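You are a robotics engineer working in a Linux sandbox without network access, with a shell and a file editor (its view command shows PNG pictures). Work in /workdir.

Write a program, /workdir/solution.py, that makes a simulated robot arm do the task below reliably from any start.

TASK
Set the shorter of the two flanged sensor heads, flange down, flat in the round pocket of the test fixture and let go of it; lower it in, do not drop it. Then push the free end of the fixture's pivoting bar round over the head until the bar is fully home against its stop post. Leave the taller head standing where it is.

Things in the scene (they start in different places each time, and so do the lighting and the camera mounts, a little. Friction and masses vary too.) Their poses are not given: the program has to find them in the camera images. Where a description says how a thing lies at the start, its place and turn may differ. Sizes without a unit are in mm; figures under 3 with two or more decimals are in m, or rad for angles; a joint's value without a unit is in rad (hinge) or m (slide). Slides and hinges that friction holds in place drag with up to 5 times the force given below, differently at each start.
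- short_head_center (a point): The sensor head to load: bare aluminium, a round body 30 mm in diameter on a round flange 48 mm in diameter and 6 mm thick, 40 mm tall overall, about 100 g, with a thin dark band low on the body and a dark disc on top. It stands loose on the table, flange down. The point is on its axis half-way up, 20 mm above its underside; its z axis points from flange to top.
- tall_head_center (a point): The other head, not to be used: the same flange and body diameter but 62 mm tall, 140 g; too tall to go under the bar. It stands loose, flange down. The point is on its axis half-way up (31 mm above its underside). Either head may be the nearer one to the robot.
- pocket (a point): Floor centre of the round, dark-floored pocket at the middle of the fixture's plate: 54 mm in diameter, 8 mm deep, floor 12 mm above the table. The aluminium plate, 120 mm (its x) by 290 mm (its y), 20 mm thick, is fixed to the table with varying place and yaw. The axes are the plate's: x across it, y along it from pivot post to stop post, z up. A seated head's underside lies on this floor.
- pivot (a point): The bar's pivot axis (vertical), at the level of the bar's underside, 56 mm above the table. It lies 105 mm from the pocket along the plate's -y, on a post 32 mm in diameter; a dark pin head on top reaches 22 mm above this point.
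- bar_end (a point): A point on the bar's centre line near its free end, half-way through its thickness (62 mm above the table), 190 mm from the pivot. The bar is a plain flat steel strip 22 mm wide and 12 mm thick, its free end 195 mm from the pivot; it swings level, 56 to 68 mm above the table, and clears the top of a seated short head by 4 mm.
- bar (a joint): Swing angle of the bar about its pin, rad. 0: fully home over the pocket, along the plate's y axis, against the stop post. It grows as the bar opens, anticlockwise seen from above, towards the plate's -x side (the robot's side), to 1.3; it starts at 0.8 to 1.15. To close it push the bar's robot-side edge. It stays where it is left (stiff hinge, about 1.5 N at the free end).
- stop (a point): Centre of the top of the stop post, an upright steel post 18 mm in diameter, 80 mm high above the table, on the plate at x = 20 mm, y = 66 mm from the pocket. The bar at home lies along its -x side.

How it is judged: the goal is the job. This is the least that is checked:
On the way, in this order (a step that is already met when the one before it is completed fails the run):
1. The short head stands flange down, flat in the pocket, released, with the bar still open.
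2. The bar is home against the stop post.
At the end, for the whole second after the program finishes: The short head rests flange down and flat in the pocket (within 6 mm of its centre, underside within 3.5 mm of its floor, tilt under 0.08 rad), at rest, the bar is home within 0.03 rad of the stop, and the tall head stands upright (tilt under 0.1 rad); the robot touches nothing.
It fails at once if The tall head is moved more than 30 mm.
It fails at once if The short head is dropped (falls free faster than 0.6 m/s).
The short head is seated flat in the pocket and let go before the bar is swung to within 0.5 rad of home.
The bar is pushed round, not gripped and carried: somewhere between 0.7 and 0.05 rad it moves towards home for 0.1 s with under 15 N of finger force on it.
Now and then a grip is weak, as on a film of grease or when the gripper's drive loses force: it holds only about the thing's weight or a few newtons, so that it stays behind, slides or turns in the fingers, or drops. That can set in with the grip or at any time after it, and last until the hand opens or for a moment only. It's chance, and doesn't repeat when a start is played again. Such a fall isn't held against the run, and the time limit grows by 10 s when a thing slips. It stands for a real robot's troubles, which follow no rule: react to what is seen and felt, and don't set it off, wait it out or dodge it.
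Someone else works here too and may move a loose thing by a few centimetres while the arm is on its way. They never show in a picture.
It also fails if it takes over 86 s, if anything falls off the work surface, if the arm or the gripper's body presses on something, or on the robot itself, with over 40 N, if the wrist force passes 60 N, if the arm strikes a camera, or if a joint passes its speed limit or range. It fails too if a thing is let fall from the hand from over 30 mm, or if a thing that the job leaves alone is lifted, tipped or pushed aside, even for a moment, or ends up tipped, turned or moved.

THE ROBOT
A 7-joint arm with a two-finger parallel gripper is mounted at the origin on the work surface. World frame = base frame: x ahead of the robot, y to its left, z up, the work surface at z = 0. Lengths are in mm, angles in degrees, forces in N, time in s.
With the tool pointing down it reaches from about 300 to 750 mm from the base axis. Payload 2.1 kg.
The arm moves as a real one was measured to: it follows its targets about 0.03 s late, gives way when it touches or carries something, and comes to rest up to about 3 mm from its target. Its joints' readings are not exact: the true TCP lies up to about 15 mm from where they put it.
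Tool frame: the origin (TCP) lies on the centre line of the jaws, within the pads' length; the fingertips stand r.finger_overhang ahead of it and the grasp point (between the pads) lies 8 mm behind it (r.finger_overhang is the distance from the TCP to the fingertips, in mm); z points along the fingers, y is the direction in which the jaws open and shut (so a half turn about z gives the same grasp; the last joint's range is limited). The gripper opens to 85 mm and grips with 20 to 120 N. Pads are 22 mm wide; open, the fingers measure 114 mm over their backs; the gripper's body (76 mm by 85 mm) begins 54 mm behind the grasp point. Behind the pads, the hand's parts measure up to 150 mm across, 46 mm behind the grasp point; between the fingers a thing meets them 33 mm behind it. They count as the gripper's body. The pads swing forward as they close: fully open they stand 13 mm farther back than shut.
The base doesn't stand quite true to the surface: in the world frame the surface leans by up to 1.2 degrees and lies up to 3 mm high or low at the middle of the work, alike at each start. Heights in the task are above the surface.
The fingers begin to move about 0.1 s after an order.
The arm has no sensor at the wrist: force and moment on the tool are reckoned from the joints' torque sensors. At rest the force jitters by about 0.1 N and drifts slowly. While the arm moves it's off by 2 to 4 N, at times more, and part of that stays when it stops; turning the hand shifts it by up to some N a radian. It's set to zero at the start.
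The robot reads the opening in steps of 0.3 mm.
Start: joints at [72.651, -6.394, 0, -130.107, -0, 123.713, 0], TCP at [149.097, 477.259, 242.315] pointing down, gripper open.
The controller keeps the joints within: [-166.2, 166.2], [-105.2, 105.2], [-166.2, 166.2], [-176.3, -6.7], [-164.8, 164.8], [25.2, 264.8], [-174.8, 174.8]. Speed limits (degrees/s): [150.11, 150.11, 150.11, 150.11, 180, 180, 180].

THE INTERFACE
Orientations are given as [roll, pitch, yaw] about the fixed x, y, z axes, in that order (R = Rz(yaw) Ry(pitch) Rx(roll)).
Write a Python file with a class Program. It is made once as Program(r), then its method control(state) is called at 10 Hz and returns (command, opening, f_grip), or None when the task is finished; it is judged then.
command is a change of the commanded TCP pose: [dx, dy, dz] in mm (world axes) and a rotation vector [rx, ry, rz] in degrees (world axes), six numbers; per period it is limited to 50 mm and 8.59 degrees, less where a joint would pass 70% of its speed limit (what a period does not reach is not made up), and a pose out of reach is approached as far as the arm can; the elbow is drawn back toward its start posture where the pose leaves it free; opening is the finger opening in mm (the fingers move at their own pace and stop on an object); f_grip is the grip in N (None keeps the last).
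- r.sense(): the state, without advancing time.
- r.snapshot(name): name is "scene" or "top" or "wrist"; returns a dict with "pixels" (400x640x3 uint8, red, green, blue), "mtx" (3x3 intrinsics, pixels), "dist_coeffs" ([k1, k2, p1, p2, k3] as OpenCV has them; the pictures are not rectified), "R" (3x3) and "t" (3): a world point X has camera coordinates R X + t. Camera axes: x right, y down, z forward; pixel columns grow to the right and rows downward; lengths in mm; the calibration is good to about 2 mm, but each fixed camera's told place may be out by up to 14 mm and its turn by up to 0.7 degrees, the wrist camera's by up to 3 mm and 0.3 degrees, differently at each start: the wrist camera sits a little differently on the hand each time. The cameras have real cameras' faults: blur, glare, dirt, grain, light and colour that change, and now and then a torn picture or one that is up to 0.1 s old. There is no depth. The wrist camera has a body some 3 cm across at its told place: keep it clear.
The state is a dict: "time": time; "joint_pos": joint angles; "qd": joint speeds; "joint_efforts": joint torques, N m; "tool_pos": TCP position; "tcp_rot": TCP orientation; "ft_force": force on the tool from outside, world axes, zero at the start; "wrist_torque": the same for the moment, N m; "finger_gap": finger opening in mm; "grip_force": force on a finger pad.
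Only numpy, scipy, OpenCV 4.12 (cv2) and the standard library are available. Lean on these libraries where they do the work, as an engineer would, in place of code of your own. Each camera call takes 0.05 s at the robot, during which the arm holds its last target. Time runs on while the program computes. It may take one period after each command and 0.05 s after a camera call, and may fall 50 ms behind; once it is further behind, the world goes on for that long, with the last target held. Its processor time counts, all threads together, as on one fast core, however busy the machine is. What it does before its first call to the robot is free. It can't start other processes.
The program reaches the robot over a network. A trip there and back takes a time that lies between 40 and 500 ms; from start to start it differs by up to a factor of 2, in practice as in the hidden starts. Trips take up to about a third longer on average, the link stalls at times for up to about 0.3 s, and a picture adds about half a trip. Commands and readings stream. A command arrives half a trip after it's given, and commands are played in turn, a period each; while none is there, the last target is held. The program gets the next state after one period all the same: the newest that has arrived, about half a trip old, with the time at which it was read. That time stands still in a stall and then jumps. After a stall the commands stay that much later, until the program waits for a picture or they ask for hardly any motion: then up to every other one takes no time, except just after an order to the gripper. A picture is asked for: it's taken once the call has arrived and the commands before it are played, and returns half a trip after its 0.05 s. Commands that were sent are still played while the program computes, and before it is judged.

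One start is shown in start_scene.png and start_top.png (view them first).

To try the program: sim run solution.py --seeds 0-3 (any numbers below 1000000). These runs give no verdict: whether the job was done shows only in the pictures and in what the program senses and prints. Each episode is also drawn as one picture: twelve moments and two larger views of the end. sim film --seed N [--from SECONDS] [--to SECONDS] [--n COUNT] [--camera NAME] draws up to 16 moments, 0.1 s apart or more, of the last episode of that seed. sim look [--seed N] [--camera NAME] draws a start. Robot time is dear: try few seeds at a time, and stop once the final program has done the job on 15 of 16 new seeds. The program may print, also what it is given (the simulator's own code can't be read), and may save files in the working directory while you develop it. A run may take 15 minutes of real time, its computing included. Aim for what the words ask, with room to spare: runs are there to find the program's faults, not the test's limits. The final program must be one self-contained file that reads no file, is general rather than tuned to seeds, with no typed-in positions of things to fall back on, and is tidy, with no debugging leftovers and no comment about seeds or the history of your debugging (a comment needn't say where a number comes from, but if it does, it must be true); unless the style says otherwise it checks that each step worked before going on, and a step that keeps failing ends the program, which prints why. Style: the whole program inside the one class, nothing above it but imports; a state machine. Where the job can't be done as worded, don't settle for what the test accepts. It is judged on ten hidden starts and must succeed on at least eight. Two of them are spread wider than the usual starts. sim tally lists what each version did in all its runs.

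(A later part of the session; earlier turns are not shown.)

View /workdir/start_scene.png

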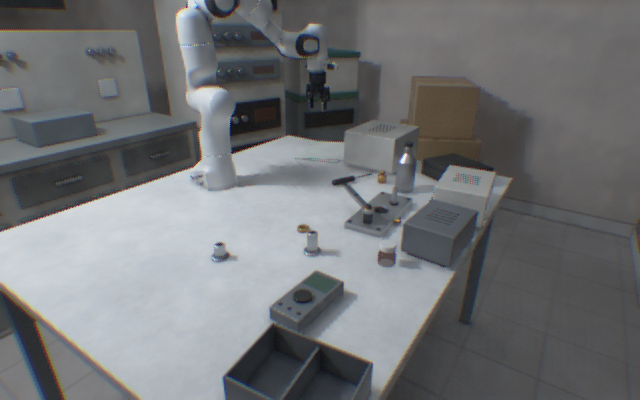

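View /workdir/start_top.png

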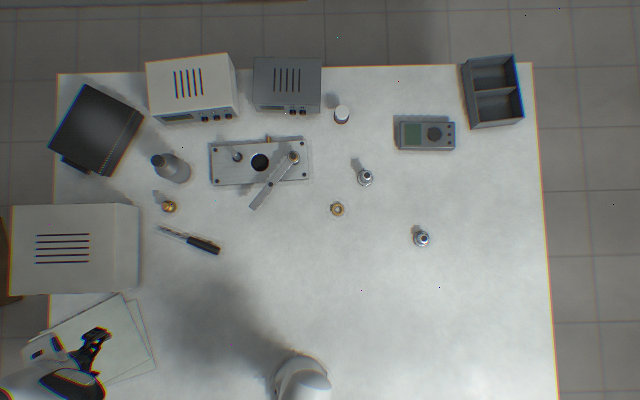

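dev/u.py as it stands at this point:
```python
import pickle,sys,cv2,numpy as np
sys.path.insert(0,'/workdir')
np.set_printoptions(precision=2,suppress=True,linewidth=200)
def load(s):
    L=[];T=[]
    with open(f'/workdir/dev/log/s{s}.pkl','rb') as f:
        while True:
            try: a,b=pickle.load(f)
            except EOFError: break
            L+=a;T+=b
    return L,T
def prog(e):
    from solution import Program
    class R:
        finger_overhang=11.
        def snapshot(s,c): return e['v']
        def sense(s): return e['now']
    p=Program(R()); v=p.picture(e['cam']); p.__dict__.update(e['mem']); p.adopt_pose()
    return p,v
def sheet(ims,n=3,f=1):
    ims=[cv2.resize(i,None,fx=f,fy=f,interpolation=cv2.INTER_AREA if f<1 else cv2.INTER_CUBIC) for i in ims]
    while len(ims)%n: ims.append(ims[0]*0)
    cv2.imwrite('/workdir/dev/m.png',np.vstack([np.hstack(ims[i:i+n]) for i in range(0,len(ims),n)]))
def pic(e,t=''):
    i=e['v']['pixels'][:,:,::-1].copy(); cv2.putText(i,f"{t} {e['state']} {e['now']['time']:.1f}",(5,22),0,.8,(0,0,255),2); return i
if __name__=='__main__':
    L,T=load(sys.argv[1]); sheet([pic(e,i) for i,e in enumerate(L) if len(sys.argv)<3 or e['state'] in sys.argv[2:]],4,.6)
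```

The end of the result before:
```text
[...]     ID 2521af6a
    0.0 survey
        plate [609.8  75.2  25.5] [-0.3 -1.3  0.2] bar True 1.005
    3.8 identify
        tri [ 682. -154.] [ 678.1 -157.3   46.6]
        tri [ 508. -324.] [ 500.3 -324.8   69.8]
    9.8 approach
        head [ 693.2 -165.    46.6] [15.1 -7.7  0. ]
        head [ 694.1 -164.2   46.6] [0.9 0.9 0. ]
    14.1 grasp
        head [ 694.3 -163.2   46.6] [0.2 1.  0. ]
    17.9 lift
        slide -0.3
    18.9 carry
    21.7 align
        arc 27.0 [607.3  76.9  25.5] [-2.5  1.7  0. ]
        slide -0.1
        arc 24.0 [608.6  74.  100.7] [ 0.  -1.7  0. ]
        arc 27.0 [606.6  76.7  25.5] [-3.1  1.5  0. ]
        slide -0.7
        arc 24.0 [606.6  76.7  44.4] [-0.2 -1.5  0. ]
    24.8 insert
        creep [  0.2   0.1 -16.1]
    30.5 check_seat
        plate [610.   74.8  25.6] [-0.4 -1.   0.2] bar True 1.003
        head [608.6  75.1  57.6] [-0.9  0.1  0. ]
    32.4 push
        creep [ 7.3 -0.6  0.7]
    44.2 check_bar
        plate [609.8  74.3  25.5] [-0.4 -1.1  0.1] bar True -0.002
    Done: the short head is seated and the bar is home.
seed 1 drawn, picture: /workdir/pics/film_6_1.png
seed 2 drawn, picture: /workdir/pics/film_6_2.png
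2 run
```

```bash
cd /workdir/dev; python3 -c "
from u import *
ims=[]
for s in (1,2):
  L,T=load(s)
  for i,e in enumerate(L):
    if e['state'] in ('grasp','align','insert','check_seat'):
      im=e['v']['pixels'][:,:,::-1]; im=im[140:360,180:400] if e['state']!='check_seat' else cv2.resize(im[120:230,220:330],(220,220)); ims.append(((im/255.)**.6*255).astype(np.uint8))
  for n,st,p,o in T[::2]:
    if n=='insert' or (n=='push' and s==2): print(n,round(st['time'],2),st['tool_pos'],st['tool_pos']-p,st['ft_force'],round(st['finger_gap'],1),round(st['grip_force'],1))
sheet(ims,5,1.7)
"
```

View /workdir/dev/m.png

View /workdir/pics/film_6_2.png

```text
insert 23.42 [634.72  79.28  60.56] [-0.07 -0.08  1.67] [ 2.04  1.44 -0.16] 28.3 59.0
insert 23.94 [634.78  79.28  59.5 ] [-0.03 -0.09  1.81] [ 2.16  2.39 -0.24] 28.3 59.0
insert 24.14 [634.76  79.19  59.43] [-0.05 -0.2   2.94] [ 1.47  2.42 -0.11] 28.3 59.0
insert 24.33 [634.7   79.28  58.25] [-0.12 -0.12  2.96] [1.02 2.18 0.46] 28.3 59.0
insert 24.53 [634.71  79.27  56.99] [-0.13 -0.15  2.91] [ 1.14  2.42 -0.25] 28.3 59.0
insert 24.74 [634.68  79.3   55.78] [-0.17 -0.13  2.9 ] [1.16 2.01 0.21] 28.3 59.0
insert 24.94 [634.68  79.3   54.54] [-0.19 -0.13  2.86] [ 2.07  1.83 -0.08] 28.3 59.0
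insert 25.13 [634.66  79.31  53.41] [-0.23 -0.13  2.92] [2.49 1.99 0.34] 28.3 59.0
insert 25.34 [634.64  79.32  52.13] [-0.28 -0.14  2.85] [1.78 2.56 0.66] 28.3 59.0
insert 25.54 [634.62  79.32  50.94] [-0.32 -0.13  2.85] [ 1.74  1.93 -0.53] 28.3 59.0
insert 25.74 [634.6   79.32  49.72] [-0.37 -0.14  2.83] [2.79 1.84 0.21] 28.3 59.0
insert 25.94 [634.72  79.38  49.4 ] [-0.27 -0.08  3.72] [1.84 2.74 1.83] 28.3 59.2
insert 26.14 [634.71  79.45  49.25] [-0.29  0.    4.76] [0.95 1.95 3.54] 28.3 59.4
insert 26.33 [634.77  79.5   49.12] [-0.23  0.05  0.94] [1.5  2.27 5.28] 28.3 59.6
insert 26.53 [635.3   79.44  49.35] [ 0.3  -0.01  1.17] [1.59 0.76 1.37] 28.3 59.4
insert 26.74 [635.3   79.39  49.29] [ 0.3  -0.06  1.1 ] [2.1  0.6  0.52] 42.8 0.0
insert 26.94 [635.29  79.44  49.28] [ 0.29 -0.01 -6.7 ] [1.89 0.39 0.05] 58.0 0.0
insert 27.14 [635.48  79.44  49.54] [  0.48  -0.01 -25.04] [ 1.67 -0.38 -0.76] 58.0 0.0
insert 27.34 [636.55  79.52  61.76] [  1.55   0.07 -35.02] [ 1.84  1.7  -1.43] 58.0 0.0
insert 27.54 [636.32  79.52  84.53] [  1.31   0.07 -30.86] [ 2.16  2.03 -0.65] 58.0 0.0
insert 27.74 [636.31  79.47 105.81] [  1.3    0.02 -17.37] [-0.23  1.76 -0.71] 58.0 0.0
insert 24.76 [607.36  78.18  57.64] [-0.23 -0.09  2.29] [-1.46 -0.81  0.02] 28.3 59.6
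insert 24.96 [607.41  78.19  55.75] [-0.19 -0.08  1.  ] [ 0.66 -2.48  0.84] 28.3 59.6
insert 25.46 [607.45  78.2   55.74] [-0.17 -0.08  2.19] [ 0.25 -1.88 -0.34] 28.3 59.6
insert 25.65 [607.36  78.18  55.05] [-0.29 -0.12  2.7 ] [ 0.31 -2.19  0.32] 28.3 59.6
insert 25.86 [607.36  78.21  53.5 ] [-0.33 -0.09  2.35] [ 0.62 -1.54 -0.26] 28.3 59.6
insert 26.06 [607.34  78.21  52.45] [-0.39 -0.1   2.5 ] [ 1.56 -1.    0.27] 28.3 59.6
insert 26.25 [607.32  78.22  51.2 ] [-0.45 -0.1   2.45] [-0.13 -2.69  0.09] 28.3 59.6
insert 26.46 [607.3   78.22  49.99] [-0.52 -0.11  2.44] [-0.14 -2.13 -1.08] 28.3 59.6
insert 26.66 [607.28  78.22  48.75] [-0.59 -0.12  2.4 ] [-1.59 -3.76 -0.64] 28.3 59.6
insert 26.86 [607.25  78.22  47.55] [-0.66 -0.12  2.39] [-1.54 -3.43  1.26] 28.3 59.6
insert 27.06 [607.23  78.22  46.32] [-0.75 -0.13  2.37] [-0.64 -2.93  0.29] 28.3 59.6
insert 27.26 [607.19  78.22  45.11] [-0.84 -0.14  2.36] [-0.72 -2.08  0.19] 28.3 59.6
insert 27.45 [607.2   78.22  43.95] [-0.9  -0.14  2.4 ] [-0.68 -2.64  0.7 ] 28.3 59.6
insert 27.66 [607.28  78.23  42.71] [-0.87 -0.14  2.36] [-0.1  -1.6   1.09] 28.3 59.6
insert 27.85 [607.33  78.24  41.56] [-0.86 -0.14  2.41] [-0.32 -1.63  0.17] 28.3 59.6
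insert 28.06 [607.38  78.25  40.31] [-0.85 -0.13  2.36] [ 0.7  -0.38 -0.85] 28.3 59.6
insert 28.26 [607.52  78.27  39.35] [-0.73 -0.11  2.6 ] [ 0.09 -1.21  0.35] 28.3 59.7
insert 28.46 [607.66  78.31  39.25] [-0.58 -0.06  2.5 ] [-0.01 -1.42  3.22] 28.3 59.9
insert 28.66 [607.76  78.34  39.23] [-0.46 -0.02  2.48] [ 0.07 -1.78  3.7 ] 28.3 60.0
insert 28.86 [607.76  78.34  39.23] [-0.44 -0.02  1.  ] [ 0.19 -1.76  3.95] 28.3 60.0
insert 29.06 [607.8   78.35  39.26] [-0.4  -0.01  1.03] [ 0.4  -1.74  3.05] 28.3 60.0
insert 29.26 [607.83  78.33  39.24] [-0.37 -0.03  1.01] [ 0.62 -1.84  1.45] 33.0 0.0
insert 29.45 [607.87  78.29  39.26] [-0.33 -0.07 -1.07] [ 0.22 -1.76  1.54] 58.0 0.0
insert 29.66 [607.93  78.32  39.31] [ -0.27  -0.04 -15.12] [-0.02 -1.5   1.33] 58.0 0.0
insert 29.85 [609.69  78.48  44.53] [  1.49   0.13 -31.2 ] [-1.34 -1.84 -2.05] 58.0 0.0
insert 30.06 [610.02  78.55  67.08] [  1.82   0.19 -29.95] [ 0.2  -0.85 -0.71] 58.0 0.0
insert 30.25 [609.53  78.45  87.74] [  1.33   0.09 -23.39] [-0.37 -1.04 -0.53] 58.0 0.0
push 32.88 [616.28  75.77 235.14] [8.32 2.16 5.69] [-2.15 -2.22 -0.72] 58.0 0.0
push 33.08 [613.27  75.34 232.84] [27.03  7.34 18.23] [-1.6  -1.71  0.26] 49.8 0.0
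push 33.27 [596.99  70.76 221.7 ] [40.98 10.57 27.76] [-1.26 -0.36  1.78] 21.0 0.0
push 33.48 [567.83  63.37 201.85] [45.71 11.94 31.08] [ 0.85 -0.21 -1.31] 0.0 0.0
push 33.68 [534.39  54.64 178.89] [44.94 11.64 30.46] [ 1.24 -1.3   0.96] 0.0 0.0
push 33.88 [500.97  46.11 156.13] [38.1   9.98 25.88] [ 0.27 -0.73 -0.34] 0.0 0.0
push 34.08 [472.05  38.88 136.45] [24.81  6.78 16.88] [-0.08  0.23 -0.45] 0.0 0.0
push 34.28 [451.16  33.78 122.27] [6.1  2.25 4.2 ] [ 1.1  -0.39  0.43] 0.0 0.0
push 34.47 [444.47  31.89 117.78] [-0.59  0.36  0.55] [ 1.36 -1.9  -0.59] 0.0 0.0
push 34.97 [444.84  31.68 118.12] [-0.22  0.15  6.81] [-0.01 -1.2  -0.68] 0.0 0.0
push 35.16 [444.33  31.53 116.6 ] [-0.73 -0.   15.03] [-0.52 -1.23  0.06] 0.0 0.0
push 35.36 [444.22  31.4  106.91] [-0.84 -0.13 16.72] [-0.11 -2.05 -0.3 ] 0.0 0.0
push 35.56 [444.29  31.22  96.18] [-0.77 -0.31 16.81] [-0.01 -1.37  0.03] 0.0 0.0
push 35.77 [444.3   31.07  84.13] [-0.76 -0.46 12.87] [ 0.67 -0.79  1.82] 0.0 0.0
push 35.97 [444.44  30.98  74.8 ] [-0.62 -0.56  6.73] [ 0.27 -1.17 -0.22] 0.0 0.0
push 36.17 [444.6   31.    69.56] [-3.21 -1.23  1.44] [-1.8   0.23  0.51] 0.0 0.0
push 36.36 [446.12  30.44  69.5 ] [-3.81 -7.05  1.39] [-2.76 -1.16  0.49] 0.0 0.0
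push 36.57 [448.22  34.22  69.15] [ -5.35 -11.32   1.03] [-1.11 -3.18 -0.88] 0.0 0.0
push 36.77 [451.47  41.23  69.33] [ -7.41 -14.45   1.19] [-0.35 -1.76 -2.09] 0.0 0.0
push 36.97 [453.71  46.47  69.32] [-12.32 -20.72   1.15] [-6.07 -7.03  2.67] 0.0 2.8
push 37.16 [460.18  58.43  69.26] [-14.85 -20.9    1.02] [-3.24 -7.61  0.91] -0.0 2.8
push 37.35 [467.32  69.59  69.27] [-18.47 -21.81   0.93] [-5.17 -5.79  1.94] -0.0 2.8
push 37.57 [477.93  83.25  69.27] [-20.1  -19.5    0.81] [-4.97 -6.5   3.58] -0.0 2.8
push 37.59 [479.26  84.79  69.28] [-32.03 -28.08   0.65] [-4.32 -8.79  2.57] -0.0 2.8
push 37.97 [490.93  96.83  69.37] [-34.09 -24.59   0.57] [-7.55 -5.61  1.61] 0.0 2.9
push 38.17 [505.23 108.67  69.4 ] [-33.28 -19.55   0.42] [-6.14 -5.07  0.9 ] -0.0 2.8
push 38.37 [518.05 117.36  69.53] [-33.01 -15.93   0.36] [-7.84 -5.02  1.59] -0.0 2.8
push 38.57 [531.73 124.85  69.64] [-30.23 -11.96   0.31] [-7.52 -4.71  1.19] -0.0 2.8
push 38.76 [543.89 130.21  69.77] [-26.62  -8.81   0.3 ] [-7.59 -2.4   1.59] -0.0 2.8
push 38.97 [555.64 134.34  69.89] [-20.43  -5.87   0.34] [-7.45 -1.67  2.16] -0.0 2.8
push 39.16 [564.35 136.79  69.99] [-13.69  -3.8    0.4 ] [-8.68 -3.05  1.52] -0.0 2.8
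push 39.36 [570.68 138.25  70.07] [-7.36 -2.34  0.48] [-7.12 -4.39  2.65] -0.0 2.8
push 40.0 [573.72 138.88  70.11] [-5.52 -1.98  0.59] [-8.21 -4.48  0.31] -0.0 2.7
push 40.21 [574.09 138.93  70.11] [-6.35 -2.21  0.67] [-8.29 -5.52  0.93] -0.0 2.8
push 40.38 [575.32 139.1   70.11] [-6.32 -2.29  0.73] [-7.03 -4.19  0.59] -0.0 2.8
push 40.61 [576.63 139.25  70.11] [-6.21 -2.36  0.8 ] [-8.92 -3.49  1.42] -0.0 2.8
push 40.81 [577.84 139.39  70.1 ] [-6.19 -2.42  0.85] [-8.86 -2.95  1.18] 0.0 2.8
push 41.01 [579.02 139.52  70.08] [-6.22 -2.47  0.88] [-8.03 -3.32  1.55] 0.0 2.8
push 41.21 [580.22 139.64  70.08] [-6.21 -2.51  0.94] [-7.96 -4.85  2.51] 0.0 2.8
push 41.41 [581.43 139.76  70.08] [-6.21 -2.55  0.99] [-8.38 -4.69  1.92] 0.0 2.8
push 41.61 [582.63 139.86  70.08] [-6.21 -2.57  1.04] [-8.12 -4.08  1.26] 0.0 2.9
push 41.8 [583.79 139.95  70.09] [-6.25 -2.6   1.08] [-8.9  -5.19  1.66] 0.0 2.9
push 42.01 [584.8  140.01  70.09] [-6.44 -2.64  1.13] [-10.02  -3.91   2.73] 0.0 3.1
push 42.21 [584.92 140.01  70.14] [-7.53 -2.74  1.22] [-11.62  -4.32   3.82] 0.0 4.0
push 42.41 [585.02 140.01  70.18] [-8.62 -2.85  1.31] [-12.4   -4.7    5.73] 0.0 4.8
push 42.61 [585.13 140.01  70.21] [-9.71 -2.95  1.4 ] [-13.48  -5.21   7.24] 0.0 5.7
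push 42.81 [585.23 140.01  70.25] [-10.81  -3.05   1.5 ] [-15.96  -5.57   7.4 ] 0.0 6.6
push 43.01 [585.33 140.01  70.29] [-1.02 -3.06  1.75] [-18.3   -6.2    7.81] 0.0 7.4
push 43.21 [585.12 140.02  70.19] [ 2.65 -2.83  1.65] [-14.74  -6.62   7.22] 0.0 5.9
push 43.41 [584.09 142.19  68.57] [ 8.83 -0.25  0.04] [ 0.54 -0.43  0.77] 0.0 0.0
push 43.61 [578.78 142.43  68.22] [ 7.41  0.21 -0.31] [ 0.61 -0.67 -0.62] 0.0 0.0
push 43.8 [571.98 141.85  68.8 ] [  0.6   -0.38 -20.85] [ 0.15 -1.92  1.24] 0.0 0.0
push 44.01 [572.27 142.19  73.45] [  0.89  -0.03 -48.84] [-1.44 -3.14 -1.42] 0.0 0.0
```

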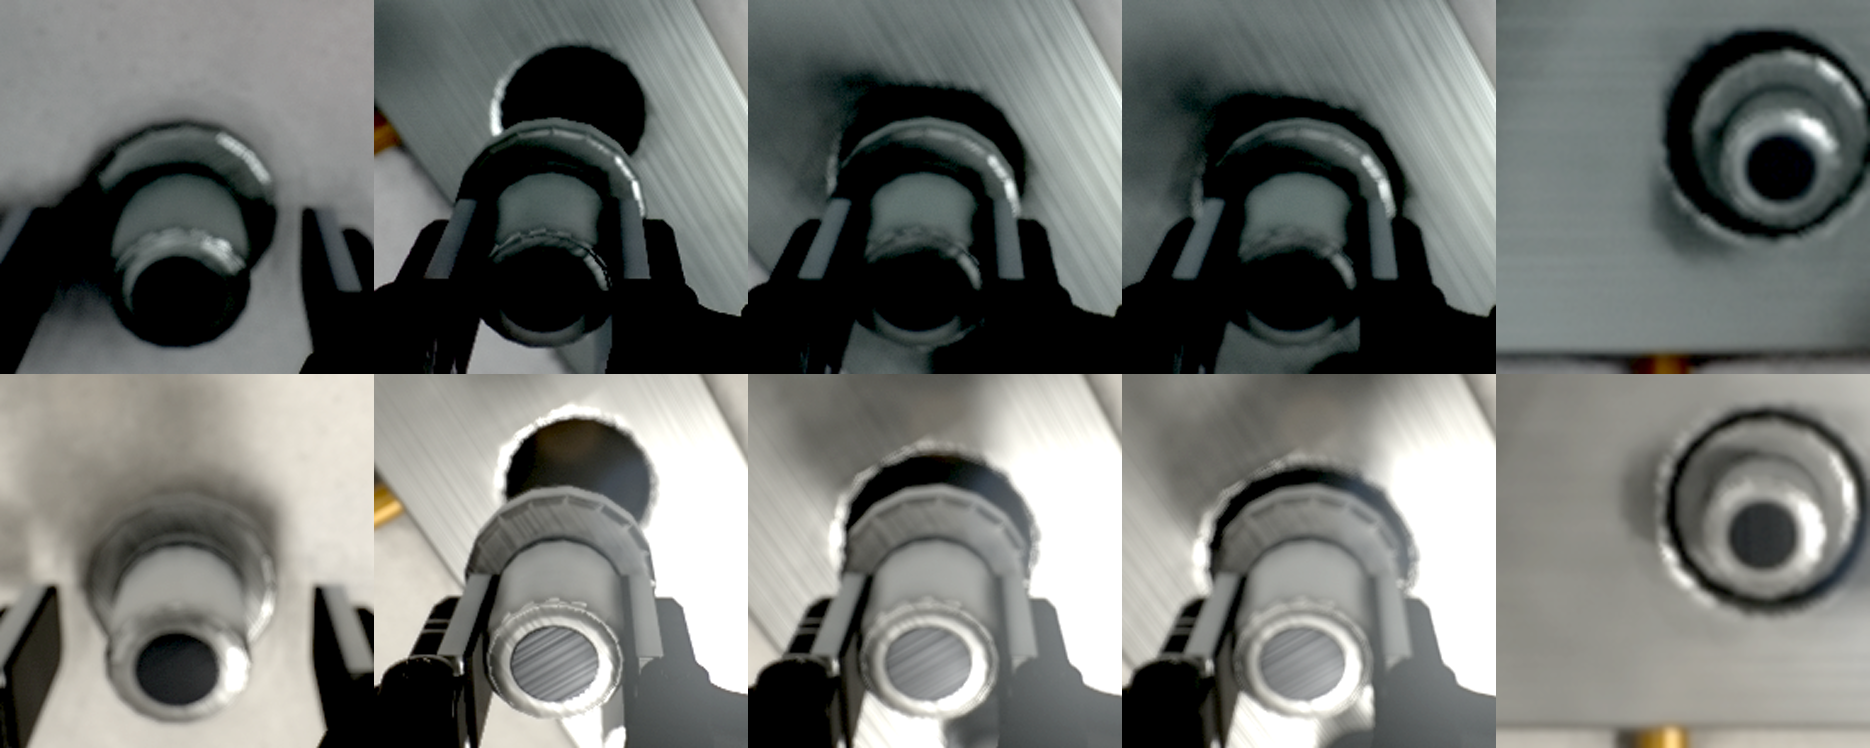

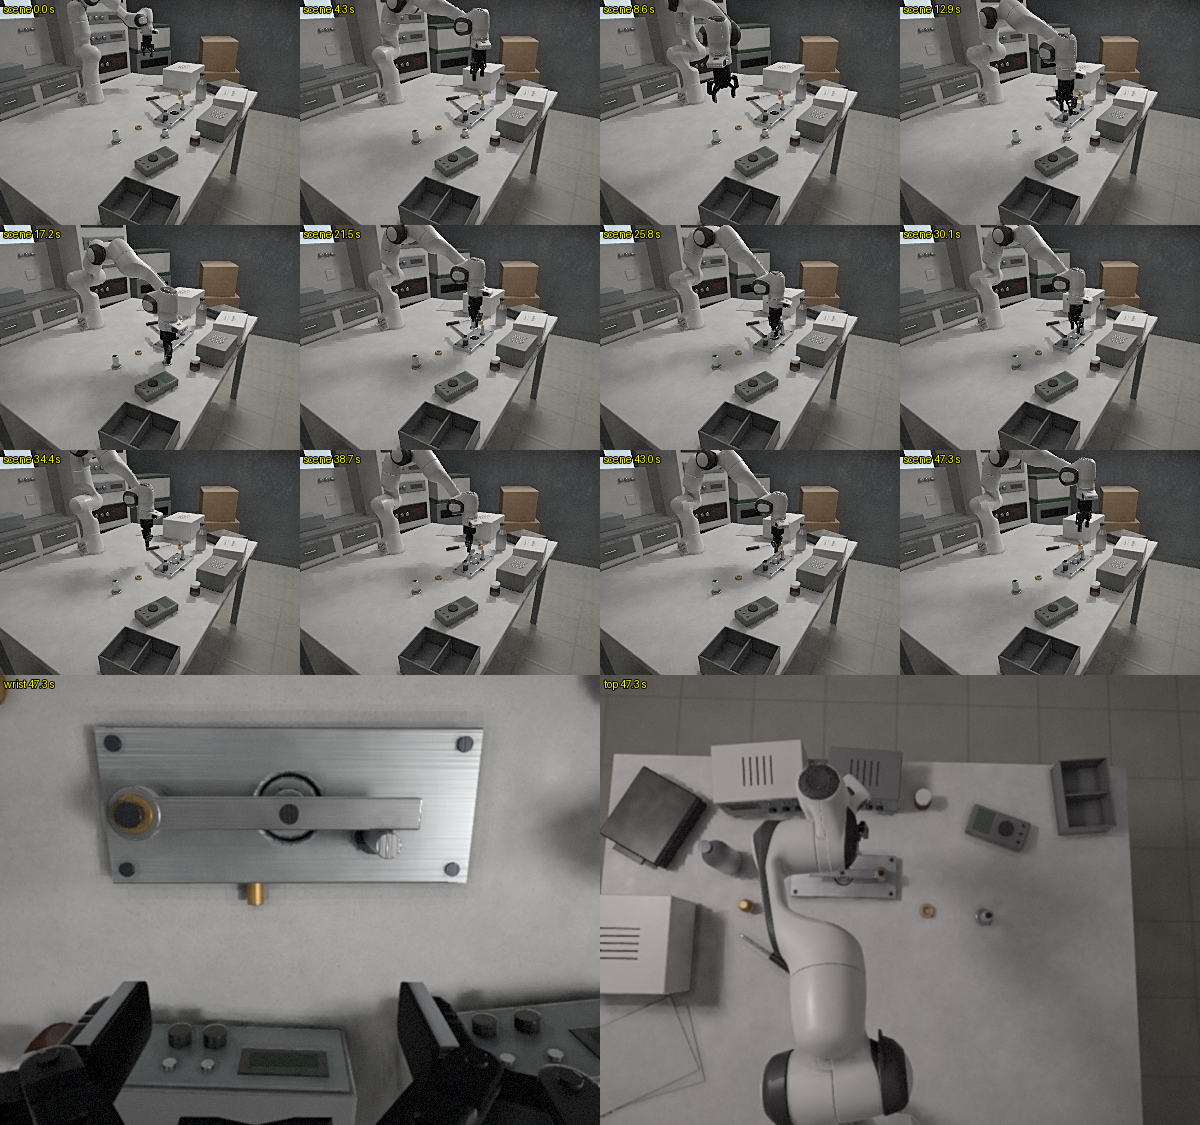

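```bash
cd /workdir/dev; python3 -c "
from u import *
def tri(pair):
    rows=np.vstack([np.c_[np.eye(2),d.slope] for d in pair]);s=np.concatenate([d.centre[:2]+d.slope*d.centre[2] for d in pair]);return np.linalg.lstsq(rows,s,rcond=None)[0]
for s in (1,2):
  L,T=load(s); p,a=prog(L[2]);_,b=prog(L[3]);_,c=prog(L[1])
  for q,r in [(q,6) for q in p.SCREWS]+[(np.r_[p.on_bar(p.bar,105),48],7)]:
    D=[p.find_discs(v,p.origin+p.axes@q,r,12) for v in (a,b,c)]; n=[len(d) for d in D];D=[d[0] for d in D if d]
    if len(D)>1: print(s,q,n,(tri(D)-p.origin)@p.axes-q)
  for e in L:
    if e['state'] in('approach','grasp','lift'):
      p,v=prog(e); t=p.short+(0,0,15*(e['state']=='lift')); d=p.nearest_head(v,t,20); t=t if d is None else d
      o=[p.find_arc(v,t-(0,0,h),r,1.1,False) for h,r in ((28,15),)]; print(e['state'],d,[None if x is None else p.rot.inv().apply(x-t) for x in o])
"; sim film --seed 1 --from 26.2 --to 27.3 --n 8 --camera wrist
```

```text
1 [ -48.  -132.     0.5] [1, 1, 1] [-1.33 -1.3  -5.39]
1 [-48.  132.    0.5] [1, 0, 1] [  0.37   3.73 -10.9 ]
1 [  48.  -132.     0.5] [1, 0, 1] [ 0.18 -1.65 -4.4 ]
1 [-82.49 -40.03  48.  ] [1, 1, 1] [-2.41 -0.09 -6.51]
approach [ 620.42 -162.84   46.64] [array([ 8.1 , -0.18, 28.  ])]
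approach [ 620.65 -161.94   46.64] [array([10.85, -0.83, 27.98])]
grasp None [array([ 1.26, -0.14, 28.  ])]
lift None [array([ 1.28,  2.17, 28.  ])]
2 [ -48.  -132.     0.5] [1, 1, 1] [-1.48 -1.52 -2.76]
2 [  48.  -132.     0.5] [1, 1, 1] [-0.55 -2.09 -2.98]
approach [ 693.17 -165.03   46.56] [array([ 0.09,  1.13, 28.  ])]
approach [ 694.06 -164.17   46.56] [array([ 0.28,  0.98, 28.  ])]
grasp [ 694.29 -163.15   46.56] [array([-0.23,  0.81, 28.  ])]
lift [ 693.83 -163.83   61.56] [array([ 0.72,  0.65, 28.  ])]
picture: /workdir/dev/pics/part_0_1.png
```

```bash
cd /workdir; ls dev/pics pics | grep part; cp $(ls -t dev/pics/part* pics/part* 2>/dev/null | head -1) dev/m.png
```

View /workdir/dev/m.png

```text
part_0_1.png
```

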